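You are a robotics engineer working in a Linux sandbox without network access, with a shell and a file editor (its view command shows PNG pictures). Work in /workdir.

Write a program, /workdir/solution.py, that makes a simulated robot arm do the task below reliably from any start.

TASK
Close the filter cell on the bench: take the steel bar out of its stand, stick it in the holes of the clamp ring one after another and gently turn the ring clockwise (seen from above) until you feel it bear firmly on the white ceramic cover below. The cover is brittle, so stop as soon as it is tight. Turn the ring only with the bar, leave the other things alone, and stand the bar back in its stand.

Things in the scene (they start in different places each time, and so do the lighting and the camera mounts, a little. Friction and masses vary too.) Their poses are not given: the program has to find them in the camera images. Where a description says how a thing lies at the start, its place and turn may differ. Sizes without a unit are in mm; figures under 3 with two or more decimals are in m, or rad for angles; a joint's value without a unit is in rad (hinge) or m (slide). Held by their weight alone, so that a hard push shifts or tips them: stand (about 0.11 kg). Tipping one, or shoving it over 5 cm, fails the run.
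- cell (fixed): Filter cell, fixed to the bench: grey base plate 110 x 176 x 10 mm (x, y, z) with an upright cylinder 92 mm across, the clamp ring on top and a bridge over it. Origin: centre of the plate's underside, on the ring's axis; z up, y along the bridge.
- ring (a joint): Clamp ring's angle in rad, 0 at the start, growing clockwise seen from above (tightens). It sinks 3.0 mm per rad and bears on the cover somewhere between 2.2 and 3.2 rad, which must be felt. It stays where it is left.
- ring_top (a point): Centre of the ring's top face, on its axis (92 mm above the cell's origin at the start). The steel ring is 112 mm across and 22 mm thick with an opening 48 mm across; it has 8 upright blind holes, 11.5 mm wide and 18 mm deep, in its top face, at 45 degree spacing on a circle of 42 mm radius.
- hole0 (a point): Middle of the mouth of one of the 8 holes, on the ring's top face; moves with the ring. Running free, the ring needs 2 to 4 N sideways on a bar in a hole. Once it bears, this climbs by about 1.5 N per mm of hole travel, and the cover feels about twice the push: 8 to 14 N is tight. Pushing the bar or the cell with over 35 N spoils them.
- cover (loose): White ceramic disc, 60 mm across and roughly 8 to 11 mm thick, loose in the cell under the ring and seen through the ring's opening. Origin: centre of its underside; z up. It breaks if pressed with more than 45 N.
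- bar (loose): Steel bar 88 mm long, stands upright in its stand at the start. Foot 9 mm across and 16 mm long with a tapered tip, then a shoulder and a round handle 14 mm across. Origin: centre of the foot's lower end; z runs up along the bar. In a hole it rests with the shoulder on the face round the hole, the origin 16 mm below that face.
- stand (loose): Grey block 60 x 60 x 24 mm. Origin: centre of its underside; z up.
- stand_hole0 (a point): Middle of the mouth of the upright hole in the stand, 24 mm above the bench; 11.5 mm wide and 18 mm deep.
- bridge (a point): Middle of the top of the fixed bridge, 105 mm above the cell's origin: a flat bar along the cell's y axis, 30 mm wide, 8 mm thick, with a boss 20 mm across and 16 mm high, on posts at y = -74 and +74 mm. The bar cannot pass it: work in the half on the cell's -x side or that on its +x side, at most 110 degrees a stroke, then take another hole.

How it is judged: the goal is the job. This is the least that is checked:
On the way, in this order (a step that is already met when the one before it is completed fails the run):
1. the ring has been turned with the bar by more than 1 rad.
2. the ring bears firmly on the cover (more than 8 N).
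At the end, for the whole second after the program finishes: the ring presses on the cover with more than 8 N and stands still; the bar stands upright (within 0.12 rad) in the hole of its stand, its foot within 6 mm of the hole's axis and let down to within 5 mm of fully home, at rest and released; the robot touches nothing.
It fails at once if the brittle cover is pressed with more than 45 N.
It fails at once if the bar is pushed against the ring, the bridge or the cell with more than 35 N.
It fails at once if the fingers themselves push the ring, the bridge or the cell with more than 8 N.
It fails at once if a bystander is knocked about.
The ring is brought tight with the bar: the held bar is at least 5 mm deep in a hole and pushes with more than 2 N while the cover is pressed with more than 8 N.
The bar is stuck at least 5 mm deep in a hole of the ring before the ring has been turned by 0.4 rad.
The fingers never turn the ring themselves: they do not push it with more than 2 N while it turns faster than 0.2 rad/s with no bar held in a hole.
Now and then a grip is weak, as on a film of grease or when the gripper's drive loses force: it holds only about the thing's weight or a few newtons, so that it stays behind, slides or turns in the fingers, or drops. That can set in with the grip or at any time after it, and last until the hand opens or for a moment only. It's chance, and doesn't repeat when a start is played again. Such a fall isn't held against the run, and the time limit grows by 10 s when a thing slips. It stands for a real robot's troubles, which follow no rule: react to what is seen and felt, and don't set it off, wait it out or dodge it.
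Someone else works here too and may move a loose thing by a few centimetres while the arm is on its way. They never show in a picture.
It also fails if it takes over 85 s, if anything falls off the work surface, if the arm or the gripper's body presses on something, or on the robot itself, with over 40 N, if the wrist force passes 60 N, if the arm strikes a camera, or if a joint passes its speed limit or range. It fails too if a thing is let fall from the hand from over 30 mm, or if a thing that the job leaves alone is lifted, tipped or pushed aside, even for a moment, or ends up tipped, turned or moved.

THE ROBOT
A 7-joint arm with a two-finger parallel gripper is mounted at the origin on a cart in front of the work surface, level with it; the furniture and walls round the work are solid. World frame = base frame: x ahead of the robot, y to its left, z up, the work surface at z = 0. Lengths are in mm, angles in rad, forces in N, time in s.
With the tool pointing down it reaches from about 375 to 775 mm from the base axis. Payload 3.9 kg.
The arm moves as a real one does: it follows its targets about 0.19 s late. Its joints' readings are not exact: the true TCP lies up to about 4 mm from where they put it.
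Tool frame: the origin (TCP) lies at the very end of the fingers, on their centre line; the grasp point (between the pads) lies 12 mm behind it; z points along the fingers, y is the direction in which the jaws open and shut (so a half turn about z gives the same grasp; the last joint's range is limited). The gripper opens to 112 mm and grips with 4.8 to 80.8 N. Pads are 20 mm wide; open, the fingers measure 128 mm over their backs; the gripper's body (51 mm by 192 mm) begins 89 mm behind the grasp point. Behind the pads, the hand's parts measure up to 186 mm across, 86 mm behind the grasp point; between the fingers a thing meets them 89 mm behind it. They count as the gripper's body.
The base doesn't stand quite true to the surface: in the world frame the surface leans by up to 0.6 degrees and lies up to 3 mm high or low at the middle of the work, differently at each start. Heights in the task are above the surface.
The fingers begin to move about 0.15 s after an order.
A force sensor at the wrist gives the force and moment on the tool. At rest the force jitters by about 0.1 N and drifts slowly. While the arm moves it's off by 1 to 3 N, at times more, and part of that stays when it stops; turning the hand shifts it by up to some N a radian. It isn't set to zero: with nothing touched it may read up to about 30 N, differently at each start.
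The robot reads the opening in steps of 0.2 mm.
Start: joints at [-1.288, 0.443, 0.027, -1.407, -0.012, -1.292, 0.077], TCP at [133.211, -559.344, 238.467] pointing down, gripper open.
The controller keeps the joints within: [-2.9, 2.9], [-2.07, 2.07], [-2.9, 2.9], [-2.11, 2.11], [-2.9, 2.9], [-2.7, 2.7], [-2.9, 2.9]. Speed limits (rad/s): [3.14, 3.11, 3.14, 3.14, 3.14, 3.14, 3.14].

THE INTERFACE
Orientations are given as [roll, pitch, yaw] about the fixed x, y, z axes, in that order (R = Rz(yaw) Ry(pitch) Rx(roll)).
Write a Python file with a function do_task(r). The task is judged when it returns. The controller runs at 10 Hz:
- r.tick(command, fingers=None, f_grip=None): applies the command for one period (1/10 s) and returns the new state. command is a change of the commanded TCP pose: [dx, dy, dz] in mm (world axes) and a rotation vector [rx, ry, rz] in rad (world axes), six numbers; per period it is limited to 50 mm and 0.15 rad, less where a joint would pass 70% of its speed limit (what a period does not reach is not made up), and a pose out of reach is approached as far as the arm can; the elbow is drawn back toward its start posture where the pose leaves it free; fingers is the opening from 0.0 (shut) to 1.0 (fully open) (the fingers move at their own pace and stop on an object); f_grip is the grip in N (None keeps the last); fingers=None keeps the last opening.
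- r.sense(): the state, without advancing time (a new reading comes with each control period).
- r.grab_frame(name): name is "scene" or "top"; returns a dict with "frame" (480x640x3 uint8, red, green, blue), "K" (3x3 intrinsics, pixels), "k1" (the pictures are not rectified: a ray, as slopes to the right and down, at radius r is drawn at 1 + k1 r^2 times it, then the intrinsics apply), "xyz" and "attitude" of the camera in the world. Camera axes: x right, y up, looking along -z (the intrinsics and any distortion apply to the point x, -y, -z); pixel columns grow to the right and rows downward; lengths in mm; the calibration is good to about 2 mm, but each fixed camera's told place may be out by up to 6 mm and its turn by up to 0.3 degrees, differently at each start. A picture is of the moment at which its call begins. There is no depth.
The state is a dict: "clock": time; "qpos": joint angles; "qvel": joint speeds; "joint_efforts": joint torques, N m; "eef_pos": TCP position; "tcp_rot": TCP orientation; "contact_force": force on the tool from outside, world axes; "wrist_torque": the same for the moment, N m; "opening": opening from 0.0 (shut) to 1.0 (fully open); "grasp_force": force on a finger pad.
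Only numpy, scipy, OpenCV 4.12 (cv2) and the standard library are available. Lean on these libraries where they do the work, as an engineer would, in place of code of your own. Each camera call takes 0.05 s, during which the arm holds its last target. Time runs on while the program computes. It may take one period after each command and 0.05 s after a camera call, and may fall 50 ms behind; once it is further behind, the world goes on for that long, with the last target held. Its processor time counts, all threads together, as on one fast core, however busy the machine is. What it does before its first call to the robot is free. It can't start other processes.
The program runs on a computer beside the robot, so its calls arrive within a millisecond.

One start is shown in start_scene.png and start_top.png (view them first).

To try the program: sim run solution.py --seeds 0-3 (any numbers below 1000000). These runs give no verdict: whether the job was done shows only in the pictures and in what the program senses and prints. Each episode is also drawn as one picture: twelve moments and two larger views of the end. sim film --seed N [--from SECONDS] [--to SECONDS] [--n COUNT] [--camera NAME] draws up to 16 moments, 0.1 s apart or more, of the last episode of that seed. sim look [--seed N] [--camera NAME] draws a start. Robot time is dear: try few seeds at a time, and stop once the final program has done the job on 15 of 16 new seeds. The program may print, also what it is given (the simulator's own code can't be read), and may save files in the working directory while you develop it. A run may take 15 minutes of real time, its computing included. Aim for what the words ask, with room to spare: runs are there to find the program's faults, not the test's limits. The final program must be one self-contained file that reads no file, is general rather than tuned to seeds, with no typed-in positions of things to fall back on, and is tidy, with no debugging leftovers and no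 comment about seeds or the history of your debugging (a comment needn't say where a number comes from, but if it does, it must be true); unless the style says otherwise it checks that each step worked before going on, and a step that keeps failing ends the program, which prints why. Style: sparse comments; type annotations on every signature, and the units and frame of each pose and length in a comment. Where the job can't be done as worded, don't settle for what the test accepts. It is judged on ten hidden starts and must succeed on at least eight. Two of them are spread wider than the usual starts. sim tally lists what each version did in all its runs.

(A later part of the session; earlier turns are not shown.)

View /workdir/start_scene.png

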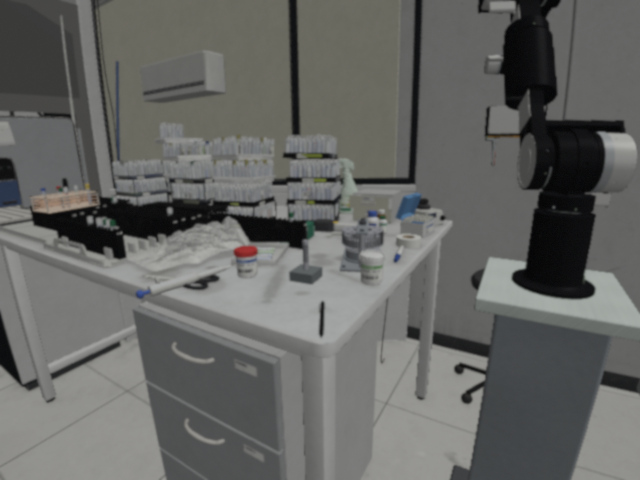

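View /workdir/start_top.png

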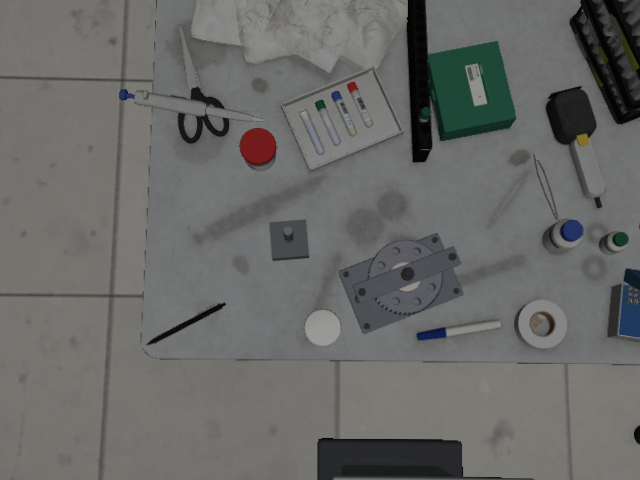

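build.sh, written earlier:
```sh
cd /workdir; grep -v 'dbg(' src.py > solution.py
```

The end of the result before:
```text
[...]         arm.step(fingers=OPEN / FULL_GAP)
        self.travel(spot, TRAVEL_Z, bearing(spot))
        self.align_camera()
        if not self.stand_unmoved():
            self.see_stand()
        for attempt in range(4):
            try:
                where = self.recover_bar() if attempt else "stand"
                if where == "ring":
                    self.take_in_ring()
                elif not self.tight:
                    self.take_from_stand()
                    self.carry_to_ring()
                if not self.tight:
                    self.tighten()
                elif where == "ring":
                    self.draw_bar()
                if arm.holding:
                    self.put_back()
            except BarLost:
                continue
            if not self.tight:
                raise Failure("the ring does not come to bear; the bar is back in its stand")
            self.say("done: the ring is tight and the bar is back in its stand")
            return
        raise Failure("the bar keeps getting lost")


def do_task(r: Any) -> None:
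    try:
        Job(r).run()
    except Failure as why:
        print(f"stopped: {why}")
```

```bash
cd /workdir && cat build.sh && cat src.py
```

```text
cd /workdir; grep -v 'dbg(' src.py > solution.py
"""Closes the filter cell: turns the clamp ring with the bar until it bears, then stands the bar back.

Lengths are in mm, angles in rad and forces in N. Points are in the world frame unless a comment says otherwise.
"""
from __future__ import annotations

from collections import deque
from typing import Any, Callable

import cv2
import numpy as np
from scipy.optimize import least_squares, minimize
from scipy.spatial.transform import Rotation
from scipy.special import expit

Array = np.ndarray
UP = np.array([0.0, 0.0, 1.0])

# The things, mm; heights above the bench
RING_Z, BRIDGE_Z, HOLE_CIRCLE, HOLE_R, HOLE_DEPTH = 92.0, 105.0, 42.0, 5.75, 18.0
STAND_HALF, STAND_Z = 30.0, 24.0
BAR_R, HANDLE, FOOT_R, FOOT = 7.0, 72.0, 4.5, 16.0
KNURL = (-8.5, 36.0)  # the handle's dark band, along the bar from its middle
PLAY = HOLE_R - FOOT_R
SINK = 3.0  # mm per rad
BAR_WEIGHT = 0.9  # N
REACH_LO, REACH_HI = np.array([230.0, -330.0]), np.array([800.0, 600.0])  # corners of the area searched, world, mm

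# The hand, tool frame, mm
CAP_X, CAP_Y, CAP_Z = 25.0, (90.5, 96.1), (-210.5, -110.0)  # black end caps of its body
SENSOR_BACK, WRIST_BACK, PAD_HALF, FULL_GAP = 215.0, 345.0, 10.0, 112.0
TICK = 0.1  # s

# The job
HOLD = 38.0  # TCP above the bar's shoulder, mm
LIFT = 4.5  # shoulder above the ring while turning, mm
SLIDE_ROOM = 32.0  # how far the bar may have slid out of the fingers and still be held, mm
TRAVEL_Z = 195.0  # TCP height for carrying, world, mm
OPEN = 44.0  # finger gap round the bar, mm
GRIP, HARD_GRIP = 45.0, 80.0  # N
STROKE = np.radians(50)  # either side of the middle of the half worked in
TIGHT, TIGHT_ENOUGH = 11.0, 9.5  # push on the bar, N
LAST_LOOK = 79.0  # s; any later, the closing look at the stand would overrun the time allowed


class Failure(Exception):
    """A step kept failing."""


class BarLost(Exception):
    """The bar is not in the fingers, or not where it was left."""


# ---------------------------------------------------------------- geometry

def unit(angle: float | Array) -> Array:
    return np.stack([np.cos(angle), np.sin(angle), np.zeros_like(angle)], -1)


def bearing(vector: Array) -> float:
    return float(np.arctan2(vector[1], vector[0]))


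def about_z(angle: float) -> Array:
    return np.column_stack([unit(angle), unit(angle + np.pi / 2), UP])


def hand_down(yaw: float) -> Rotation:
    return Rotation.from_euler("xyz", [np.pi, 0, yaw])


def wrap(angle: float, period: float = 2 * np.pi) -> float:
    return (angle + period / 2) % period - period / 2


def at_height(place: Array, z: float) -> Array:
    return np.r_[place[:2], z]


def dead_zone(value: Array | float, width: float) -> Array | float:
    return value - np.clip(value, -width, width)


def segment(a: Array, b: Array, step: float) -> Array:
    """Edge samples: pairs of a point (mm, in the frame of a and b) and a unit tangent."""
    a, b = np.asarray(a, float), np.asarray(b, float)
    length = np.linalg.norm(b - a)
    n = max(2, int(length / step))
    points = a + (b - a) * ((np.arange(n) + 0.5) / n)[:, None]
    return np.stack([points, np.tile((b - a) / length, (n, 1))], 1)


def circle(centre: Array | list[float], radius: float, n: int) -> Array:
    """Edge samples of a level circle, anticlockwise (mm, in the frame of centre)."""
    a = np.arange(n) * 2 * np.pi / n
    return np.stack([np.asarray(centre, float) + radius * unit(a), unit(a + np.pi / 2)], 1)


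def placed(edges: Array, R: Array, origin: Array) -> Array:
    """Edge samples taken from a thing's frame to the world; origin: world, mm."""
    return edges @ R.T + np.stack([origin, np.zeros(3)])


def box_faces(lo: list[float], hi: list[float], eye: Array) -> dict[tuple[int, int], list[tuple]]:
    """The faces (axis, side) of a box that an eye sees, each as its edges, anticlockwise. Box frame, mm."""
    faces = {}
    for axis in range(3):
        u, v = (axis + 1) % 3, (axis + 2) % 3
        for side, at in ((-1, lo[axis]), (1, hi[axis])):
            if (eye[axis] - at) * side > 0:
                loop = [(at, lo[u], lo[v]), (at, hi[u], lo[v]), (at, hi[u], hi[v]), (at, lo[u], hi[v])][::side]
                loop = [tuple(np.roll(p, axis)) for p in loop]
                faces[axis, side] = list(zip(loop, loop[1:] + loop[:1]))
    return faces


def climb(score: Callable[[Array], float], start: Array, step: Array) -> tuple[Array, float]:
    simplex = np.vstack([np.zeros(len(start)), np.eye(len(start))])
    fit = minimize(lambda u: -score(start + u * step), simplex[0], method="Nelder-Mead",
                   options={"initial_simplex": simplex, "xatol": 0.05, "fatol": 1e-3})
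    return start + fit.x * step, -fit.fun


# ---------------------------------------------------------------- seeing

def sample(image: Array, px: Array) -> Array:
    flat = px.reshape(-1, px.shape[-2], 2).astype(np.float32)
    out = cv2.remap(image, flat, None, cv2.INTER_CUBIC, borderMode=cv2.BORDER_REPLICATE)
    return out.reshape(px.shape[:-1] + image.shape[2:])


def gradients(image: Array) -> tuple[Array, Array]:
    return cv2.Scharr(image, -1, 1, 0, scale=1 / 32), cv2.Scharr(image, -1, 0, 1, scale=1 / 32)


def peaks(score: Array, count: int, spacing: int) -> list[tuple[int, int]]:
    rows, cols = np.nonzero(score == cv2.dilate(score, np.ones((spacing, spacing), np.uint8)))
    order = np.argsort(-score[rows, cols])[:count]
    return list(zip(rows[order], cols[order]))


class Camera:
    """Points: world, mm. error: shift (mm) and rotation vector (rad) from the told pose, world axes."""

    def __init__(self, shot: dict, error: Array | None = None) -> None:
        error = np.zeros(6) if error is None else error
        self.shot, self.K, self.k1 = shot, np.asarray(shot["K"]), shot["k1"]
        self.eye = np.asarray(shot["xyz"]) + error[:3]
        self.R = (Rotation.from_rotvec(error[3:]) * Rotation.from_euler("xyz", shot["attitude"])).as_matrix()

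    def project(self, points: Array) -> Array:
        c = (points - self.eye) @ self.R
        slope = c[..., :2] * [1, -1] / -c[..., 2:]
        slope = slope * (1 + self.k1 * (slope**2).sum(-1, keepdims=True))
        return slope * np.diag(self.K)[:2] + self.K[:2, 2]

    def on_plane(self, px: Array, z: float) -> Array:
        slope = cv2.undistortPoints(px.reshape(-1, 1, 2).astype(float), self.K, np.array([self.k1, 0, 0, 0]))[:, 0]
        ray = np.c_[slope * [1, -1], -np.ones(len(slope))] @ self.R.T
        return (self.eye + ray * (z - self.eye[2]) / ray[:, 2:]).reshape(px.shape[:-1] + (3,))


class View(Camera):
    """A picture, with its camera as told. Points and edges: world, mm; shifts: pixels."""

    def __init__(self, shot: dict) -> None:
        super().__init__(shot)
        self.rgb = shot["frame"].astype(np.float32)
        self.rgb *= 120.0 / np.median(self.rgb[::4, ::4])
        self.gx, self.gy = gradients(cv2.GaussianBlur(self.rgb, (0, 0), 0.6))

    def slopes(self, edges: Array, shift: Array | float = 0.0) -> Array:
        """Colour gradient across edges, positive where their left side is the darker."""
        px = self.project(edges[:, 0])
        along = self.project(edges[:, 0] + edges[:, 1]) - px
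        along /= np.linalg.norm(along, axis=1, keepdims=True) + 1e-9
        return sample(self.gy, px + shift) * along[:, :1] - sample(self.gx, px + shift) * along[:, 1:]

    def strength(self, edges: Array, knee: float) -> Array:
        g = np.sqrt((self.slopes(edges) ** 2).mean(-1))
        return g / (g + knee)

    def darkness(self, edges: Array, knee: float, shift: Array | float = 0.0) -> Array:
        g = self.slopes(edges, shift).mean(-1)
        return g / (np.abs(g) + knee)

    def plan(self, z: float, lo: Array, hi: Array) -> tuple[Array, Array]:
        """The picture mapped on a level plane at 1.5 mm a sample, and each sample's place."""
        x, y = np.meshgrid(np.arange(lo[0], hi[0], 1.5), np.arange(lo[1], hi[1], 1.5))
        grid = np.dstack([x, y, np.full_like(x, z)])
        return sample(self.rgb, self.project(grid)), grid

    def coverage(self, corners: Array, px: Array) -> Array:
        """How much of each pixel the convex hull of some points covers."""
        hull = self.project(corners)
        hull = hull[cv2.convexHull(hull.astype(np.float32), returnPoints=False)[:, 0]]
        along = np.roll(hull, -1, 0) - hull
        inward = along[:, ::-1] * [-1, 1] / np.linalg.norm(along, axis=1, keepdims=True)
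        inside = expit((px @ inward.T - (hull * inward).sum(1)) / 0.35)
        return (inside.sum(1) - 3).clip(0) if len(hull) == 4 else inside.min(1)

    def paint(self, layers: Callable[[Array, Array], list[Array]], start: Array, z: float,
              half: tuple[float, float]) -> tuple[Array, float]:
        """Refines a thing's x, y (mm) and yaw by painting its layers in their best colours; also the misfit.

        The pixels used lie within half (mm, along the thing's x and y) of the start on the plane at z.
        """
        centre = np.rint(self.project(at_height(start, z))).astype(int)
        px = np.stack(np.meshgrid(*[np.arange(-44, 45)] * 2), -1).reshape(-1, 2) + centre
        local = (self.on_plane(px, z) - at_height(start, z)) @ about_z(start[2])
        px = px[(np.abs(local[:, :2]) < half).all(1) & (px >= 0).all(1) & (px < self.rgb.shape[1::-1]).all(1)]
        seen = self.rgb[px[:, 1], px[:, 0]]

        def misfit(pose: Array) -> Array:
            basis = np.column_stack([np.ones(len(px)), px - centre] + layers(pose, px))
            return (basis @ np.linalg.lstsq(basis, seen, rcond=None)[0] - seen).ravel()

        fit = least_squares(misfit, start, x_scale=[1, 1, 0.03], loss="soft_l1", f_scale=8.0, ftol=1e-3, max_nfev=25)
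        return fit.x, fit.cost / len(px)


# Outlines of the dark boss and screw heads, cell frame, mm
SCREWS = np.concatenate([circle([0, 0, 111.0], 10.4, 32)]
                        + [circle([0, y, 107.4], 6.0, 24) for y in (-74, 74)]
                        + [circle([x, y, 12.3], 4.8, 12) for x in (-45, 45) for y in (-78, 78)])


def find_cell(view: View) -> tuple[Array, float] | None:
    """The cell's origin (world, mm) and yaw."""
    image, grid = view.plan(111.0, REACH_LO, REACH_HI)
    boss = (np.hypot(*np.mgrid[-8:9, -8:9]) * 1.5 > 10.4).astype(np.float32)
    blobs = cv2.matchTemplate(np.pad(np.log(image.mean(2).clip(5)), 8, "edge"), boss, cv2.TM_CCOEFF_NORMED)
    yaws = np.radians(np.arange(-90, 90, 1.5))
    turned = np.concatenate([placed(SCREWS[::2], about_z(a), np.zeros(3)) for a in yaws])
    starts = []
    for at in peaks(blobs, 20, 9):
        fit = view.darkness(placed(turned, np.eye(3), at_height(grid[at], 0)), 10.0).reshape(len(yaws), -1).mean(1)
        starts.append((fit.max(), np.r_[grid[at][:2], yaws[fit.argmax()]]))
    starts.sort(key=lambda s: -s[0])

    def score(pose: Array) -> float:
        return view.darkness(placed(SCREWS, about_z(pose[2]), at_height(pose, 0)), 10.0).mean()

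    pose, quality = max((climb(score, s, np.array([1, 1, 0.015])) for _, s in starts[:4]), key=lambda f: f[1])
    return (at_height(pose, 0), pose[2]) if quality > 0.4 else None


def find_holes(view: View, origin: Array, yaw: float) -> float:
    """World bearing of one of the ring's holes, for a cell at origin (world, mm)."""
    # A hole's strongest edges lie a little beyond its middle, seen from the camera.
    rim = circle(origin + (RING_Z + 4.0) * UP, HOLE_R, 20)

    def score(phase: float) -> float:
        bearings = phase + np.arange(8) * np.pi / 4
        clear = bearings[np.abs(np.cos(bearings - yaw)) > 0.6]
        rims = [placed(rim, np.eye(3), HOLE_CIRCLE * unit(b)) for b in clear]
        return view.strength(np.concatenate(rims), 8.0).mean()

    return max(np.radians(np.arange(0, 45, 0.5)), key=score)


def edge_fields(image: Array) -> tuple[Array, Array, Array]:
    """Cosine and sine of twice the gradient's angle, and how busy the image is; all level off at faint edges."""
    gx, gy = gradients(image)
    xx, xy, yy = (gx * gx).mean(2), (gx * gy).mean(2), (gy * gy).mean(2)
    return (xx - yy) / (xx + yy + 4), 2 * xy / (xx + yy + 4), (xx + yy) / (xx + yy + 9)


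def kernel_axes(half: float, yaw: float) -> tuple[Array, Array]:
    """x and y (mm, in a frame turned by yaw) of the samples of a filter for a plan, reaching half (mm) each way."""
    x, y = np.meshgrid(*[np.arange(-int(half / 1.5), int(half / 1.5) + 1) * 1.5] * 2)
    return x * np.cos(yaw) + y * np.sin(yaw), y * np.cos(yaw) - x * np.sin(yaw)


def share(region: Array) -> Array:
    return region / region.sum()


def stand_layers(view: View, pose: Array, loaded: bool, px: Array) -> list[Array]:
    """Pixel coverage of the stand's faces and of its bar or hole. pose: x, y (world, mm) and yaw."""
    R, origin = about_z(pose[2]), at_height(pose, 0)
    faces = box_faces([-STAND_HALF, -STAND_HALF, 0], [STAND_HALF, STAND_HALF, STAND_Z], (view.eye - origin) @ R)
    layers = [view.coverage(np.array(face)[:, 0] @ R.T + origin, px) for face in faces.values()]
    mouth = circle(origin + STAND_Z * UP, BAR_R if loaded else HOLE_R, 16)[:, 0]
    if loaded:
        return layers + [view.coverage(np.r_[mouth, mouth + HANDLE * UP], px), view.coverage(mouth + HANDLE * UP, px)]
    hole = view.coverage(mouth, px)
    return layers + [hole, hole * view.coverage(mouth - HOLE_DEPTH * UP, px)]


def find_stand(view: View, lo: Array, hi: Array) -> tuple[Array, bool] | None:
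    """The mouth of the stand's hole, looked for between two corners (world, mm), and whether the bar is in it."""
    image, grid = view.plan(STAND_Z, lo - 45, hi + 45)
    cos2, sin2, busy = edge_fields(image)
    yaws, scores = np.radians(np.arange(0, 90, 5.0)), []
    for yaw in yaws:
        x, y = np.abs(kernel_axes(1.45 * STAND_HALF, yaw))
        sides = [share((1.5 - np.abs(a - STAND_HALF)).clip(0) * (b < STAND_HALF - 2)) for a, b in ((x, y), (y, x))]
        across = cos2 * float(np.cos(2 * yaw)) + sin2 * float(np.sin(2 * yaw))
        scores.append(cv2.filter2D(across, -1, (sides[0] - sides[1]) / 2))
    radius = np.hypot(*kernel_axes(STAND_HALF, 0.0))  # the top is plain but for its middle
    scores = np.array(scores) + cv2.filter2D(busy, -1, share(radius < 9) / 2 - share((radius > 15) & (radius < 26)))
    at = np.unravel_index(scores.argmax(), scores.shape)
    if scores[at] < 0.68:
        dbg('stand none', scores[at])
        return None
    start = np.r_[grid[at[1:]][:2], yaws[at[0]]]
    fits = {loaded: view.paint(lambda pose, px: stand_layers(view, pose, loaded, px), start, STAND_Z / 2, (39, 39))
            for loaded in (True, False)}
    dbg('stand', scores[at], fits[True][1], fits[False][1])
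    loaded = fits[True][1] < fits[False][1]
    return at_height(fits[loaded][0], STAND_Z), loaded


def upright_bar_score(view: View, shoulder: Array) -> float:
    """How clearly the dark flank of an upright bar shows above a point (world, mm)."""
    ahead = bearing(shoulder - view.eye)
    right, top = BAR_R * unit(ahead - np.pi / 2), shoulder + HANDLE * UP
< truncated lines 320-766 >
... STAND_Z + HOLD)
                    and (last or self.stand_unmoved())):
                self.stand_seat = self.grip_bar(STAND_Z + HOLD)
                self.pull_out(self.stand_seat)
                self.say("bar taken from its stand")
                return
            if not self.see_stand():
                raise BarLost
        raise Failure("the fingers do not get down round the bar")

    def take_in_ring(self) -> None:
        self.travel(self.hole_place, self.ring_seat + HANDLE - HOLD + 20.0, self.hole - self.flip)
        if not self.reach_round_bar(self.hole_place, self.ring_seat):
            raise BarLost
        self.ring_seat = self.grip_bar(self.ring_seat)

    def regrip_in_ring(self) -> None:
        self.say("the grip has given way: gripping again")
        self.arm.open()
        self.ring_seat = self.grip_bar(self.ring_seat)

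    def choose_hole(self) -> None:
        """Takes the hole with the longest stroke before it."""
        first = self.middle + STROKE - np.pi / 8
        self.hole = first + wrap(self.hole - first, np.pi / 4)

    def let_into_ring(self, floor: float) -> Array:
        """Lets the bar down into the hole below it, to TCP height floor at most; how far aside the hole was (mm)."""
        arm, place = self.arm, self.hole_place
        arm.tare()
        arm.step(at_height(place, arm.goal[2]))
        outcome, z = arm.find_hole(place, self.ring_seat, floor, 2.5)
        if outcome == "firm" and abs(z - self.ring_seat) < 6.0:
            self.ring_seat = z
        elif outcome != "nothing" or floor < self.ring_seat:
            self.regrip_in_ring()
        return at_height(arm.goal - place, 0.0)

    def carry_to_ring(self) -> None:
        self.choose_hole()
        self.travel(self.hole_place, self.ring_seat + FOOT + SLIDE_ROOM, self.hole - self.flip)
        self.sight_hand(self.look("top"))
        self.nudge += self.let_into_ring(self.ring_seat - 6.0)

    def change_hole(self) -> None:
        """Moves the drawn bar to the next hole; if it turns out to be still in the last one, grips it there."""
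        arm, hole, start, R = self.arm, self.hole, self.arm.goal, self.arm.R
        self.choose_hole()
        if arm.glide(at_height(self.hole_place, start[2]), hand_down(self.hole - self.flip),
                     stop=lambda: arm.side_force() > 3.0):
            arm.settle()
            self.hole += self.let_into_ring(self.ring_seat + LIFT) @ unit(self.hole + np.pi / 2) / HOLE_CIRCLE
        else:
            self.hole = hole
            arm.glide(start, R)
            self.regrip_in_ring()

    def follow_ring(self) -> tuple[float, Array]:
        """Notes how far the hand has turned the ring; the push on it, and the direction the ring pushes back in."""
        at = self.hole + wrap(bearing(self.arm.pos - self.centre) - self.hole)
        back = unit(at + np.pi / 2)
        push = self.arm.force() @ back
        lead = PLAY + max(push, 0.0) / 12.0  # of the hand over the hole, mm
        advance = max(0.0, self.hole - at - lead / HOLE_CIRCLE)
        self.hole -= advance
        self.turned += advance
        self.ring_seat -= SINK * advance
        return push, back

    def stroke(self) -> Array:
        """Turns the ring until it resists, the stroke ends or the grip gives, then eases off.

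        The hand turns with the ring, so that a pad pushes the bar squarely.
        Returns the sensor's reading at the hardest push near the end.
        """
        arm, centre, end = self.arm, self.centre, self.middle - STROKE
        angle = self.hole + wrap(bearing(arm.goal - centre) - self.hole)
        radius, speed, resting = np.hypot(*(arm.goal - centre)[:2]), 0.0, 0
        pushes: list[tuple[float, float, Array]] = []
        arm.step(at_height(arm.goal, self.ring_seat + LIFT))
        while True:
            push, back = self.follow_ring()
            pushes.append((push, self.turned, arm.wrench(1)))
            if push > TIGHT or arm.weak or resting > 3 or np.linalg.norm(arm.force()) > 24.0:
                break
            if angle > end:
                wanted = 4.0 if push > 6.5 else 24.0 if self.turned < 1.95 else 11.0  # mm/s
                speed = min(wanted, speed + 5.0, 5.0 + 4.0 * (angle - end) * HOLE_CIRCLE)
                angle -= speed * TICK / HOLE_CIRCLE
            else:
                resting += 1
            radius += np.clip(0.05 * dead_zone(arm.force() @ unit(angle), 1.0), -0.3, 0.3)
            arm.step(at_height(centre + radius * unit(angle), self.ring_seat + LIFT), hand_down(angle - self.flip))
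        dbg('stroke', self.turned, push, radius, arm.weak, arm.force())
        arm.step(arm.goal + back * max(0.0, (arm.pos - arm.goal) @ back - 1.0))
        for _ in range(15):
            push, back = self.follow_ring()
            pushes.append((push, self.turned, arm.wrench(1)))
            if push < 2.0:
                break
            arm.step(arm.goal + 0.7 * back)
        arm.step(arm.goal + back * ((arm.pos - arm.goal) @ back + 0.5))
        return max((p for p in pushes if p[1] > self.turned - 0.1), key=lambda p: p[0])[2]

    def draw_bar(self) -> None:
        """Tries the grip by pressing the shoulder on the ring, then draws the bar from its hole."""
        outcome, z = self.arm.feel_down(self.ring_seat - 4.0)
        dbg('check', outcome, z - self.ring_seat)
        if outcome == "firm" and abs(z - self.ring_seat) < 2.5 and not self.arm.weak:
            self.ring_seat = z
        else:
            self.regrip_in_ring()
        self.pull_out(self.ring_seat)
        self.arm.wait(2)

    def tighten(self) -> None:
        """Starts with the bar in a hole and ends with it drawn."""
        arm = self.arm
        for _ in range(8):
            hardest = self.stroke()
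            if arm.weak:
                self.regrip_in_ring()
                continue
            self.draw_bar()
            arm.zero = hardest  # comparing with the drawn bar at the same yaw cancels the sensor's drift
            push = -arm.force(2) @ unit(self.hole + np.pi / 2)
            arm.zero = arm.wrench(2)
            self.say(f"ring at {self.turned:.2f} rad, last push {push:.1f} N")
            self.tight = push > TIGHT_ENOUGH and self.turned > 1.9
            if self.tight or self.turned > 3.8:
                return
            self.change_hole()
        raise Failure("the strokes do not get the ring round")

    def put_back(self) -> None:
        arm = self.arm
        for last in (False, False, True):
            arm.glide(at_height(arm.goal, TRAVEL_Z))
            self.see_stand()
            self.hover_at_stand(self.stand_seat + FOOT + SLIDE_ROOM)
            self.sight_hand(self.look("top"))
            if last or self.stand_unmoved():
                place = self.true_place(self.stand_seen)
                arm.tare()
                arm.step(at_height(place, arm.goal[2]))
                outcome, _ = arm.find_hole(place, self.stand_seat, self.stand_seat - 6.0, 0.4,
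                                           lambda: last or self.stand_unmoved())
                if outcome != "missed":
                    break
        arm.step(at_height(arm.goal, arm.pos[2] + 1.0))
        arm.open()
        arm.glide(at_height(arm.goal, TRAVEL_Z))
        if arm.state["clock"] < LAST_LOOK and not self.see_stand():
            raise BarLost

    def room_to_lean(self, grasp: Array, heading: float, lean: float) -> bool:
        """Whether the arm reaches grasp, and the hand's body clears the cell, leaning by lean toward heading."""
        along = unit(heading)
        back, under = np.sin(lean) * along + np.cos(lean) * UP, np.cos(lean) * along - np.sin(lean) * UP
        body = np.array([at_height(grasp, 0.0) + b * back + u * under + w * np.cross(UP, along) for b in range(98, 211, 14)
                         for u in (-CAP_X, 0.0, CAP_X) for w in np.linspace(-CAP_Y[1], CAP_Y[1], 13)])
        x, y, z = np.abs((body - self.centre) @ about_z(self.middle)).T
        cell = (np.hypot(x, y) < 62) & (z < 97) | (x < 21) & (y < 90) & (z < 114) | (np.hypot(x, y) < 18) & (z < 126)
        return 385 < np.hypot(*(grasp + WRIST_BACK * back)[:2]) < 740 and not cell.any()

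    def pick_up(self, middle: Array, heading: float) -> tuple[float, Array]:
        """Grips the lying bar with the hand leaning toward its top end, and lifts it.

        Returns the lean and where the bar's shoulder is (tool frame, mm).
        """
        arm, along = self.arm, unit(heading)
        shoulder = middle - (HANDLE - FOOT) / 2 * along
        grasp = shoulder + 47.0 * along
        lean = next((a for a in np.radians([30, 20, 10]) if self.room_to_lean(grasp, heading, a)), None)
        if lean is None:
            raise Failure("the hand has no room at the fallen bar")
        yaw = bearing(grasp) + wrap(heading - bearing(grasp), np.pi)
        R = Rotation.from_rotvec(lean * np.cross(UP, along)) * hand_down(yaw)
        corner = PAD_HALF * np.sin(lean)  # of a pad, below the TCP
        self.travel(grasp, TRAVEL_Z, yaw)
        arm.glide(at_height(grasp, 135.0), R)
        for gap in (32.0, 52.0):
            arm.step(fingers=gap / FULL_GAP)
            arm.wait(3)
            arm.tare()
            if arm.glide(at_height(grasp, corner + 32.0), speed=120.0, stop=lambda: arm.force()[2] > 6.0):
                arm.wait(3)
                arm.tare()
                outcome, z = arm.feel_down(corner - 8.0, corner + 8.0)
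                dbg('bench', outcome, z - corner, lean, arm.state['qpos'])
                if outcome == "firm" and z < corner + 7.0:
                    arm.step(at_height(arm.goal, z + 2.5))
                    arm.close()
                    held = R.inv().apply(at_height(shoulder, z - corner + BAR_R) - arm.pos) * [1, 0, 1]
                    arm.glide(at_height(arm.goal, 135.0), speed=200.0)
                    arm.glide(at_height(arm.goal, TRAVEL_Z), hand_down(yaw))
                    return lean, held
            arm.step(arm.pos + 20.0 * UP)
            arm.wait(3)
        raise Failure("the fingers do not get down round the fallen bar")

    def stand_up(self, middle: Array, heading: float) -> str:
        """Picks the lying bar up and stands it in the hole where it is needed next: "ring" or "stand"."""
        arm = self.arm
        lean, held = self.pick_up(middle, heading)
        self.choose_hole()
        mouth = self.true_place(self.stand_seen) if self.tight else at_height(self.hole_place, self.ring_seat - HOLD)
        toward = bearing(mouth) - np.pi / 2  # the heading from which righting the bar swings the wrist out to the left
        yaw = bearing(mouth) + wrap(arm.yaw + toward - heading - bearing(mouth))
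        R = Rotation.from_rotvec((lean - np.pi / 2) * np.cross(UP, unit(toward))) * hand_down(yaw)
        seated = mouth - R.apply(held)
        self.travel(seated, TRAVEL_Z + 20.0, yaw)
        arm.glide(seated + (FOOT + 45.0) * UP, R)
        arm.glide(seated + (FOOT + 12.0) * UP)
        arm.settle()
        for point, px in find_caps(self.look("top"), arm.pos, arm.attitude.as_matrix())[:1]:
            seated = seated + point - self.camera.on_plane(px, point[2])
            dbg('tilt fix', point - self.camera.on_plane(px, point[2]), arm.state['qpos'])
        arm.tare()
        arm.step(at_height(seated, arm.goal[2]))
        arm.find_hole(seated, seated[2], seated[2] - 7.0, np.inf)
        arm.open()
        arm.glide(arm.goal + 45.0 * UP - R.apply([0, 0, 30.0]))
        arm.glide(at_height(arm.goal, TRAVEL_Z + 20.0), hand_down(yaw))
        self.say("the fallen bar stands again")
        if self.tight and not self.see_stand():
            raise BarLost
        return "stand" if self.tight else "ring"

    def open_bench(self, seen: Array) -> bool:
        """Whether a place is in reach and in view, and off the ring and the stand."""
        base, cell, stand = (np.hypot(*(seen - p)[:2]) for p in (np.zeros(3), self.cell_seen, self.stand_seen))
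        return 380 < base < 730 and cell > 80 and stand > 35 and self.clear(seen) > 45

    def recover_bar(self) -> str:
        """Looks for the lost bar and sees that it stands in a hole; "ring" or "stand"."""
        arm = self.arm
        self.say("the bar is lost: looking for it")
        below = at_height(arm.goal, STAND_Z)
        arm.open()
        arm.glide(at_height(arm.goal, max(arm.goal[2], TRAVEL_Z)))
        face = self.cell_seen + (RING_Z - SINK * self.turned) * UP
        for seen, radius in ((below, 90.0), (face, 170.0), (self.stand_seen, 170.0)):
            view = self.uncover(seen, radius)
            if self.clear(self.stand_seen) > 55.0 and self.update_stand(view):
                return "stand"
            bearings = [b for b in self.middle + np.radians(np.arange(-58, 59))
                        if self.clear(face + HOLE_CIRCLE * unit(b)) > 25.0]
            scores = [upright_bar_score(view, face + HOLE_CIRCLE * unit(b)) for b in bearings]
            dbg('upright', max(scores, default=0.0))
            if max(scores, default=0.0) > 0.4:
                hole = bearings[np.argmax(scores)]
                self.turned += wrap(self.hole - hole, np.pi / 4)
                self.hole = hole
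                return "ring"
            lying = find_lying_bar(view, self.first, self.open_bench)
            if lying is not None:
                return self.stand_up(self.true_place(lying[0]), lying[1])
        raise Failure("the bar has dropped and is nowhere to be picked up")

    def run(self) -> None:
        arm = self.arm
        # The first sighting is made with an end cap on the camera's line of sight to the cell.
        cap = self.cell_seen + (self.first.eye - self.cell_seen) * 0.25
        spot = cap + CAP_Y[1] * unit(bearing(cap) + np.pi / 2)
        spot *= max(1.0, 450 / np.hypot(*spot[:2]))
        arm.step(fingers=OPEN / FULL_GAP)
        self.travel(spot, TRAVEL_Z, bearing(spot))
        self.align_camera()
        if not self.stand_unmoved():
            self.see_stand()
        for attempt in range(4):
            try:
                where = self.recover_bar() if attempt else "stand"
                if where == "ring":
                    self.take_in_ring()
                elif not self.tight:
                    self.take_from_stand()
                    self.carry_to_ring()
                if not self.tight:
                    self.tighten()
                elif where == "ring":
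                    self.draw_bar()
                if arm.holding:
                    self.put_back()
            except BarLost:
                continue
            if not self.tight:
                raise Failure("the ring does not come to bear; the bar is back in its stand")
            self.say("done: the ring is tight and the bar is back in its stand")
            return
        raise Failure("the bar keeps getting lost")


def do_task(r: Any) -> None:
    try:
        Job(r).run()
    except Failure as why:
        print(f"stopped: {why}")
```

```bash
cd /workdir && sed -n 318,560p src.py
```

```bash
cd /workdir && sed -n 560,775p src.py
```

```text
    right, top = BAR_R * unit(ahead - np.pi / 2), shoulder + HANDLE * UP
    near = placed(circle(np.zeros(3), BAR_R, 24)[7:18], about_z(ahead), np.zeros(3))
    parts = [placed(near * [[1], [-1]], np.eye(3), top), segment(shoulder + right, top + right, 6),
             segment(top - right, shoulder - right, 6)]
    return view.darkness(np.concatenate(parts), 8.0).mean()


def lying_layers(view: View, pose: Array, px: Array) -> list[Array]:
    """Pixel coverage of a lying bar, in strips. pose: x, y of its middle (world, mm), bearing from foot to top."""
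    top, layers = (HANDLE + FOOT) / 2, []
    for ends, radius, strips in (((top - HANDLE, top), BAR_R, 5), ((-top, top - HANDLE), FOOT_R, 3), (KNURL, BAR_R, 1)):
        cuts = np.linspace(-radius, radius, strips + 1)
        for sides in zip(cuts, cuts[1:]):
            corners = np.array([[x, y, 0.0] for x in ends for y in sides])
            layers.append(view.coverage(corners @ about_z(pose[2]).T + at_height(pose, BAR_R), px))
    return layers


def find_lying_bar(view: View, before: View, possible: Callable[[Array], bool]) -> tuple[Array, float] | None:
    """The middle (world, mm) and foot-to-top bearing of a bar on the bench that an earlier picture lacks."""
    image, grid = view.plan(BAR_R, REACH_LO, REACH_HI)
    busy = edge_fields(60.0 * np.log(image.clip(10) / before.plan(BAR_R, REACH_LO, REACH_HI)[0].clip(10)))[2]
    yaws, scores = np.radians(np.arange(0, 360, 10.0)), []
    for yaw in yaws:
        x, y = kernel_axes(60.0, yaw)
        bar, around = (np.abs(x) < 45) & (np.abs(y) < BAR_R + 1), (np.abs(x) < 56) & (np.abs(y) < 17)
        around &= (np.abs(x) > 48) | (np.abs(y) > 11)
        scores.append(cv2.filter2D(busy, -1, share(bar * (1.0 + (x > KNURL[0]) * (x < KNURL[1]))) - share(around)))
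    best, best_yaw = np.max(scores, 0), yaws[np.argmax(scores, 0)]
    for at in peaks(best, 20, 31):
        if possible(grid[at]): dbg('lying', grid[at], best[at], best_yaw[at], possible(grid[at]))
        in_picture = np.all(np.abs(view.project(grid[at]) - view.K[:2, 2]) < view.K[:2, 2] - 45)
        if best[at] > 0.5 and in_picture and possible(grid[at]):
            start = np.r_[grid[at][:2], best_yaw[at]]
            fits = [view.paint(lambda pose, px: lying_layers(view, pose, px), start + [0, 0, turn], BAR_R, (58, 15))
                    for turn in (0.0, np.pi)]
            dbg('fits', *fits[0], *fits[1])
            pose = min(fits, key=lambda f: f[1])[0]
            return at_height(pose, BAR_R), pose[2]
        if best[at] < 0.3: break  # dbg(
    return None


def find_caps(view: View, tcp: Array, R: Array) -> list[tuple[Array, Array]]:
    """For each end cap of the hand in plain view: a point of it by the arm's readings (world, mm) and its pixel."""
    shifts = np.stack(np.meshgrid(*[np.arange(-16.0, 17.0)] * 2), -1).reshape(-1, 1, 2)
    found = []
    for side in (-1, 1):
        y = sorted(side * np.array(CAP_Y))
        faces = box_faces([-CAP_X, y[0], CAP_Z[0]], [CAP_X, y[1], CAP_Z[1]], (view.eye - tcp) @ R)
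        black = [edge for face, edges in faces.items() if face != (1, -side) for edge in edges]
        if not black:
            continue
        outline = placed(np.concatenate([segment(a, b, 1.0) for a, b in black if (b, a) not in black]), R, tcp)
        along = view.project(outline[:, 0] + outline[:, 1]) - view.project(outline[:, 0])
        length = np.linalg.norm(along, axis=1) + 1e-9
        weight = length / length.sum()
        start = shifts[(view.darkness(outline, 20.0, shifts) @ weight).argmax(), 0]
        shift, quality = climb(lambda s: view.darkness(outline, 20.0, s) @ weight, start, np.full(2, 0.5))
        # Edges must pin the cap in both directions of the picture.
        support = np.linalg.eigvalsh(along.T * (view.darkness(outline, 20.0, shift) / length) @ along)[0]
        dbg('cap', side, shift, quality, support)
        if quality > 0.52 and support > 5.0:
            point = weight @ outline[:, 0]
            found.append((point, view.project(point) + shift))
    return found


def aligned_camera(told: Camera, sightings: list[tuple[Array, Array]]) -> Camera:
    """The likeliest true camera, given points (world, mm) and the pixels they showed at."""
    points, pixels = map(np.array, zip(*sightings))
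    spread = np.array([3.5, 3.5, 3.5, 0.003, 0.003, 0.005])

    def misfit(u: Array) -> Array:
        return np.r_[(Camera(told.shot, u * spread).project(points) - pixels).ravel() / 0.35, u]

    return Camera(told.shot, least_squares(misfit, np.zeros(6), loss="soft_l1", f_scale=2.0).x * spread)


def clearance(camera: Camera, tcp: Array, yaw: float, point: Array) -> float:
    """How far round a point the camera sees past the arm, hand down at tcp (all world, mm); negative if hidden."""
    out = unit(bearing(tcp))
    left, jaws, wrist = np.cross(UP, out), unit(yaw + np.pi / 2), tcp + WRIST_BACK * UP
    limbs = [(tcp - z * UP - 80 * jaws, tcp - z * UP + 80 * jaws, 32) for z in CAP_Z]
    limbs += [(tcp, wrist, 35), (wrist - 5 * left, wrist + 75 * left, 45),
              (wrist + 20 * left, 150 * out + 30 * left + 720 * UP, 58)]
    centres = np.concatenate([np.linspace(a, b, 12) for a, b, _ in limbs])
    scale = (camera.eye[2] - point[2]) / (camera.eye[2] - centres[:, 2])
    shadows = camera.eye + (centres - camera.eye) * scale[:, None]
    return (np.linalg.norm(shadows - point, axis=1) - np.repeat([r for _, _, r in limbs], 12) * scale).min()


def likeness(before: View, after: View, mouth: Array) -> float:
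    """Correlation of two pictures over the stand with its hole at mouth (world, mm), leaving out the bar."""
    mask = np.zeros(before.rgb.shape[:2], np.uint8)
    for radius, low, high, value in ((1.5 * STAND_HALF, 0.0, STAND_Z, 1), (2 * BAR_R, STAND_Z - 3, TRAVEL_Z, 0)):
        rims = np.concatenate([circle(at_height(mouth, z), radius, 16)[:, 0] for z in (low, high)])
        cv2.fillConvexPoly(mask, cv2.convexHull(np.rint(before.project(rims)).astype(np.int32)), value)
    a, b = (np.r_[v.gx[mask > 0], v.gy[mask > 0]].mean(1) for v in (before, after))
    return np.corrcoef(a, b)[0, 1]


# ---------------------------------------------------------------- moving and feeling

# Where to try round a missed hole, mm; x along the jaws
SEARCH = np.concatenate([circle([0, 0, 0], 3.2, 6)[:, 0], circle([0, 0, 0], 6.0, 10)[:, 0]])


class Arm:
    """Positions and heights: TCP, world, mm. Forces: on the tool, world, N."""

    def __init__(self, robot: Any) -> None:
        self.robot = robot
        self.state = robot.sense()
        self.goal, self.R = self.pos, self.attitude
        self.last_goal = self.goal
        self.recent = deque([self.state] * 3, 3)
        self.zero = np.zeros(6)
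        self.holding = False

    @property
    def pos(self) -> Array:
        return np.array(self.state["eef_pos"])

    @property
    def attitude(self) -> Rotation:
        return Rotation.from_euler("xyz", self.state["tcp_rot"])

    @property
    def yaw(self) -> float:
        return wrap(bearing(self.R.as_matrix()[:, 1]) + np.pi / 2)

    @property
    def gap(self) -> float:
        return self.state["opening"] * FULL_GAP

    @property
    def weak(self) -> bool:
        return self.holding and (self.state["grasp_force"] < 0.7 * GRIP or self.gap > 2 * BAR_R + 1.0)

    @property
    def velocity(self) -> Array:
        return (self.pos - self.recent[-2]["eef_pos"]) / TICK

    def wrench(self, count: int) -> Array:
        return np.mean([np.r_[s["contact_force"], s["wrist_torque"]] for s in list(self.recent)[-count:]], 0)

    def tare(self) -> None:
        self.zero = self.wrench(3)

    def force(self, count: int = 1) -> Array:
        """Force on the bar's foot. Sideways it is read from the moment, which is far steadier."""
        w = self.wrench(count) - self.zero
        lever = (self.R.as_matrix()[:, 2] * SENSOR_BACK - UP * (HOLD + FOOT / 2)) / 1000
        return np.array([(w[4] + lever[0] * w[2]) / lever[2], (lever[1] * w[2] - w[3]) / lever[2], w[2]])

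    def side_force(self, count: int = 1) -> float:
        return float(np.hypot(*self.force(count)[:2]))

    def step(self, goal: Array | None = None, R: Rotation | None = None, trim: Array | float = 0.0,
             **fingers: float) -> None:
        """One period. trim (mm) shifts the command for good without shifting the goal."""
        goal = self.goal if goal is None else goal
        R = self.R if R is None else R
        if self.weak:
            fingers["f_grip"] = HARD_GRIP
        self.state = self.robot.tick(np.r_[goal - self.goal + trim, (R * self.R.inv()).as_rotvec()], **fingers)
        self.last_goal, self.goal, self.R = self.goal, goal, R
        self.recent.append(self.state)
        if self.holding and self.gap < BAR_R:
            self.holding = False
            raise BarLost

    def wait(self, ticks: int, stop: Callable[[], bool] = lambda: False) -> bool:
        """False if stop() cut it short."""
        for _ in range(ticks):
            self.step()
            if stop():
                return False
        return True

    def glide(self, goal: Array, R: Rotation | None = None, speed: float = 300.0, swing: bool = False,
              stop: Callable[[], bool] = lambda: False) -> bool:
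        """Moves straight, or swings round the base, at up to speed (mm/s). False if stop() cut it short."""
        start, R0 = self.goal, self.R
        turn = np.zeros(3) if R is None else (R * R0.inv()).as_rotvec()

        def along(u: float) -> Array:
            point = start + u * (goal - start)
            if not swing:
                return point
            radius = (1 - u) * np.hypot(*start[:2]) + u * np.hypot(*goal[:2])
            return at_height(radius * unit((1 - u) * bearing(start) + u * bearing(goal)), point[2])

        length = np.linalg.norm(along(0.51) - along(0.49)) * 50
        seconds = max(1.5 * length / speed, np.sqrt(length / 200), 1.1 * np.linalg.norm(turn), TICK)
        for u in np.linspace(0, 1, int(np.ceil(seconds / TICK)) + 1)[1:]:
            u = u * u * (3 - 2 * u)
            self.step(along(u), Rotation.from_rotvec(u * turn) * R0)
            if stop():
                return False
        return True

    def settle(self) -> None:
        """Waits for the arm to come to rest at its goal, making up for motion the controller left out."""
        for _ in range(3):
            self.wait(2)
            self.wait(7, lambda: np.linalg.norm(self.velocity) < 5.0 and np.linalg.norm(self.goal - self.pos) < 2.5)
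            if np.linalg.norm(self.goal - self.pos) < 5.5 and (self.R * self.attitude.inv()).magnitude() < 0.025:
                return
            dbg('made up', self.goal - self.pos, (self.R * self.attitude.inv()).magnitude())
            goal, R, self.goal, self.R = self.goal, self.R, self.pos, self.attitude
            self.glide(goal, R)
        raise Failure(f"the arm does not reach {self.goal.round()}")

    def open(self) -> None:
        self.holding = False
        self.step(fingers=OPEN / FULL_GAP)
        if self.wait(15, lambda: abs(self.gap - OPEN) < 8.0):
            raise Failure("the fingers do not open")

    def close(self) -> None:
        """Grips the bar."""
        self.step(fingers=0.0, f_grip=GRIP)
        self.wait(2)
        self.wait(12, lambda: abs(self.gap - self.recent[-2]["opening"] * FULL_GAP) < 0.5)
        self.holding = abs(self.gap - 2 * BAR_R) < 3.0
        if not self.holding:
            raise BarLost

    def feel_down(self, floor: float, slow_below: float = np.inf) -> tuple[str, float]:
        """Lowers the hand toward the height floor, giving way sideways.

        Returns "firm", "slides" (what it met pushes the bar through the fingers) or "nothing", and the height.
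        """
        touched = None
        for _ in range(120):
            force, z, side = self.force(), self.pos[2], self.side_force()
            if force[2] > 12.0 or force[2] > 6.5 and self.velocity[2] > -2.0:
                self.step(at_height(self.goal, z))
                return "firm", z
            if force[2] < 1.1 or side > force[2]:
                touched = None
```

```text
                touched = None
            elif touched is None:
                touched = z
            if touched is not None and touched - z > 3.0:
                return "slides", touched
            lowest = floor if z < floor + 1.5 else floor - 4.0  # a sticking joint needs a longer lead
            if self.goal[2] <= lowest and self.velocity[2] > -3.0:
                return "nothing", z
            height = self.goal[2] - TICK * (4.0 if force[2] > 1.5 else 9.0 if z < slow_below else 14.0)
            if force[2] > 2.5 and self.velocity[2] < -4.0:
                height = max(height, z - 1.0)  # takes back the lead the command has over the arm
            give = np.clip(0.12 * dead_zone(force[:2], 0.6), -0.5, 0.5)
            drift = dead_zone(self.last_goal - self.pos, 0.2) * [1, 1, 0] * (side < 0.6 and force[2] < 1.1)
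            self.step(np.r_[self.goal[:2] + give, max(height, lowest)], trim=0.12 * drift)
        raise Failure("the bar neither goes down nor comes to rest")

    def find_hole(self, place: Array, seat: float, floor: float, wall: float,
                  search: Callable[[], bool] = lambda: True) -> tuple[str, float]:
        """Lets the bar down, no lower than floor, into the hole near place, trying round about if it misses.

        seat: the height expected with the shoulder down. wall: side force that shows the foot to be in a hole.
        Returns what feel_down does, or "walled" (in the hole, but hanging low), or "missed" if not search().
        """
        def walled() -> bool:
            return self.side_force(2) > wall

        face = None
        for offset in SEARCH @ about_z(self.yaw + np.pi / 2).T:
            outcome, z = self.feel_down(floor, seat + FOOT + 6.0)
            dbg('feel', outcome, z - seat, self.pos[:2] - place[:2])
            if outcome == "firm" and z < seat + 6.0 or face is not None and z < face - 11.0:
                return outcome, z
            if face is None and not search():
                return "missed", z
            if outcome == "nothing" or outcome == "slides" and abs(z - seat - FOOT) > 5.0:
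                return outcome, z
            face = z if face is None else face
            above = at_height(self.goal, z + 6.0)
            self.step(above)
            self.wait(4)
            if not (self.glide(at_height(place + offset, above[2]), speed=15.0, stop=walled) and self.wait(3, walled)):
                self.step(above)
                return "walled", z
        raise Failure("the bar finds no hole")


# ---------------------------------------------------------------- the job

class Job:
    """Places: world as the arm's readings have it, mm; those named seen: as the top camera's told pose has it.

    A seat is the TCP height (world, mm) at which the held bar's shoulder rests on the face round a hole.
    """

    def __init__(self, robot: Any) -> None:
        self.robot, self.arm = robot, Arm(robot)
        self.first, self.stand_picture = self.look("top"), self.look("scene")
        self.camera: Camera = self.first
        self.sightings: list[tuple[Array, Array]] = []
        cell, stand = find_cell(self.first), find_stand(self.first, REACH_LO, REACH_HI)
        if cell is None or stand is None:
            raise Failure(f"the {'cell' if cell is None else 'stand'} is not in view")
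        (self.cell_seen, cell_yaw), self.stand_seen = cell, stand[0]
        self.hole = find_holes(self.first, self.cell_seen, cell_yaw)  # world bearing of the hole in use
        # The half worked in, by the bearing of its middle: the one nearer the middle of the arm's reach.
        self.middle = min((cell_yaw, cell_yaw + np.pi),
                          key=lambda b: abs(np.linalg.norm(self.cell_seen + HOLE_CIRCLE * unit(b)) - 560))
        # A hole's bearing less the hand's yaw there: the half turn that keeps the last joint near its middle.
        self.flip = np.pi * round((self.middle - bearing(self.cell_seen)) / np.pi)
        self.nudge = np.zeros(3)  # from where the ring was seen to where it was felt
        self.stand_seat, self.ring_seat = STAND_Z + HOLD, RING_Z + HOLD
        self.turned, self.tight = 0.0, False

    def say(self, text: str) -> None:
        print(f"{self.arm.state['clock']:5.1f} s  {text}")

    def look(self, camera: str) -> View:
        return View(self.robot.grab_frame(camera))

    def true_place(self, seen: Array) -> Array:
        return self.camera.on_plane(self.first.project(seen), seen[2])

    @property
    def centre(self) -> Array:
        return at_height(self.true_place(self.cell_seen + BRIDGE_Z * UP), 0.0) + self.nudge

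    @property
    def hole_place(self) -> Array:
        return self.centre + HOLE_CIRCLE * unit(self.hole)

    def clear(self, seen: Array) -> float:
        return clearance(self.first, self.arm.goal, self.arm.yaw, seen)

    def sight_hand(self, view: View) -> bool:
        """Aligns the top camera with the arm, by the resting hand in a picture just taken; False if it is unclear."""
        caps = find_caps(view, self.arm.pos, self.arm.attitude.as_matrix())
        if caps:
            self.sightings += caps
            self.camera = aligned_camera(self.first, self.sightings)
        return bool(caps)

    def align_camera(self) -> None:
        """Sights the hand where it stands, turning it if neither end cap shows."""
        arm, yaw = self.arm, self.arm.yaw
        for turn in (0.0, -0.5, 0.6):
            if turn:
                arm.glide(arm.goal, hand_down(yaw + turn))
                arm.settle()
            if self.sight_hand(self.look("top")):
                return
        if not self.sightings:
            raise Failure("the top camera does not make out the hand")

    def travel(self, place: Array, z: float, yaw: float) -> None:
        """Goes over everything to above place, then to TCP height z."""
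        arm = self.arm
        if np.linalg.norm(place[:2] - arm.goal[:2]) > 15.0:
            if arm.goal[2] < TRAVEL_Z - 5:
                arm.glide(at_height(arm.goal, TRAVEL_Z))
            if abs(yaw - arm.yaw) > 2.8:  # the short way round could run the last joint into its stop
                arm.glide(arm.goal, hand_down(arm.yaw + np.sign(yaw - arm.yaw)))
            arm.glide(at_height(place, max(z, TRAVEL_Z)), hand_down(yaw), 400.0 if arm.holding else 470.0, swing=True)
        arm.glide(at_height(place, z), hand_down(yaw))
        arm.settle()

    def uncover(self, seen: Array, radius: float) -> View:
        """A picture from the top, the arm moved aside if need be to show a disc (mm) round a place."""
        arm = self.arm
        if self.clear(seen) > radius:
            arm.settle()
        else:
            spots = [p for d in range(120, 520, 40) for p in circle(at_height(seen, TRAVEL_Z), d, 12)[:, 0]]
            spots = [p for p in spots if 430 < np.hypot(*p[:2]) < 620 and abs(bearing(p)) < 1.15]
            spots.sort(key=lambda p: np.linalg.norm(p - arm.goal) + np.linalg.norm(p[:2] - seen[:2]))
            spot = next((p for p in spots if clearance(self.first, p, bearing(p), seen) > radius), spots[-1])
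            self.travel(spot, TRAVEL_Z, bearing(spot))
        view = self.look("top")
        self.sight_hand(view)
        return view

    def update_stand(self, view: View) -> bool | None:
        """Notes where a picture just taken shows the stand. Whether the bar is in it; None if it does not show."""
        found = find_stand(view, self.stand_seen[:2] - 90, self.stand_seen[:2] + 90)
        if found is None or self.clear(found[0]) < 45.0:
            return None
        shift = np.linalg.norm(found[0] - self.stand_seen)
        dbg('shift', shift)
        if shift > 4.0:
            self.say(f"the stand has moved by {shift:.0f} mm")
        self.stand_seen, self.stand_picture = found[0], self.look("scene")
        return found[1]

    def see_stand(self) -> bool:
        """Finds the stand afresh; True if the bar is in it."""
        for radius in (65.0, 130.0):
            loaded = self.update_stand(self.uncover(self.stand_seen, radius))
            if loaded is not None:
                return loaded
        raise Failure("the stand is no longer in view")

    def stand_unmoved(self) -> bool:
        """Asks the scene camera, as the arm hides the stand from above."""
        score = likeness(self.stand_picture, self.look("scene"), self.stand_seen)
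        dbg('likeness', score)
        return score > 0.93

    def hover_at_stand(self, z: float) -> None:
        self.travel(self.true_place(self.stand_seen), z, bearing(self.stand_seen) + 0.3)

    def reach_round_bar(self, place: Array, seat: float) -> bool:
        """Lowers the open fingers round the upright bar; False if they meet something."""
        arm = self.arm
        arm.tare()
        arm.glide(at_height(place, seat + HANDLE - HOLD + 10.0))
        if not arm.glide(at_height(place, seat), speed=70.0, stop=lambda: arm.force()[2] > 5.0):
            arm.step(arm.pos + 10.0 * UP)
            return False
        arm.settle()
        return True

    def grip_bar(self, seat: float) -> float:
        """Grips the bar, which stands in a hole between the open fingers, and tries the grip; the seat as felt."""
        arm = self.arm
        for _ in range(4):
            if abs(arm.goal[2] - seat) > 0.5:
                arm.glide(at_height(arm.goal, seat))
                arm.settle()
            arm.wait(1)
            arm.tare()
            arm.close()
            arm.zero[2] -= BAR_WEIGHT
            outcome, z = arm.feel_down(seat - 5.0)
            if outcome == "firm" and not arm.weak:
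                return z
            self.say("the grip is weak: gripping again")
            arm.open()
        raise Failure("the grip on the bar stays weak")

    def pull_out(self, seat: float) -> None:
        self.arm.glide(at_height(self.arm.goal, seat + FOOT + 8.0), speed=55.0)

    def take_from_stand(self) -> None:
        for last in (False, False, True):
            self.hover_at_stand(STAND_Z + HANDLE + 22.0)
            self.align_camera()
            if ((last or self.stand_unmoved()) and self.reach_round_bar(self.true_place(self.stand_seen), STAND_Z + HOLD)
                    and (last or self.stand_unmoved())):
                self.stand_seat = self.grip_bar(STAND_Z + HOLD)
                self.pull_out(self.stand_seat)
                self.say("bar taken from its stand")
                return
            if not self.see_stand():
                raise BarLost
        raise Failure("the fingers do not get down round the bar")

    def take_in_ring(self) -> None:
```

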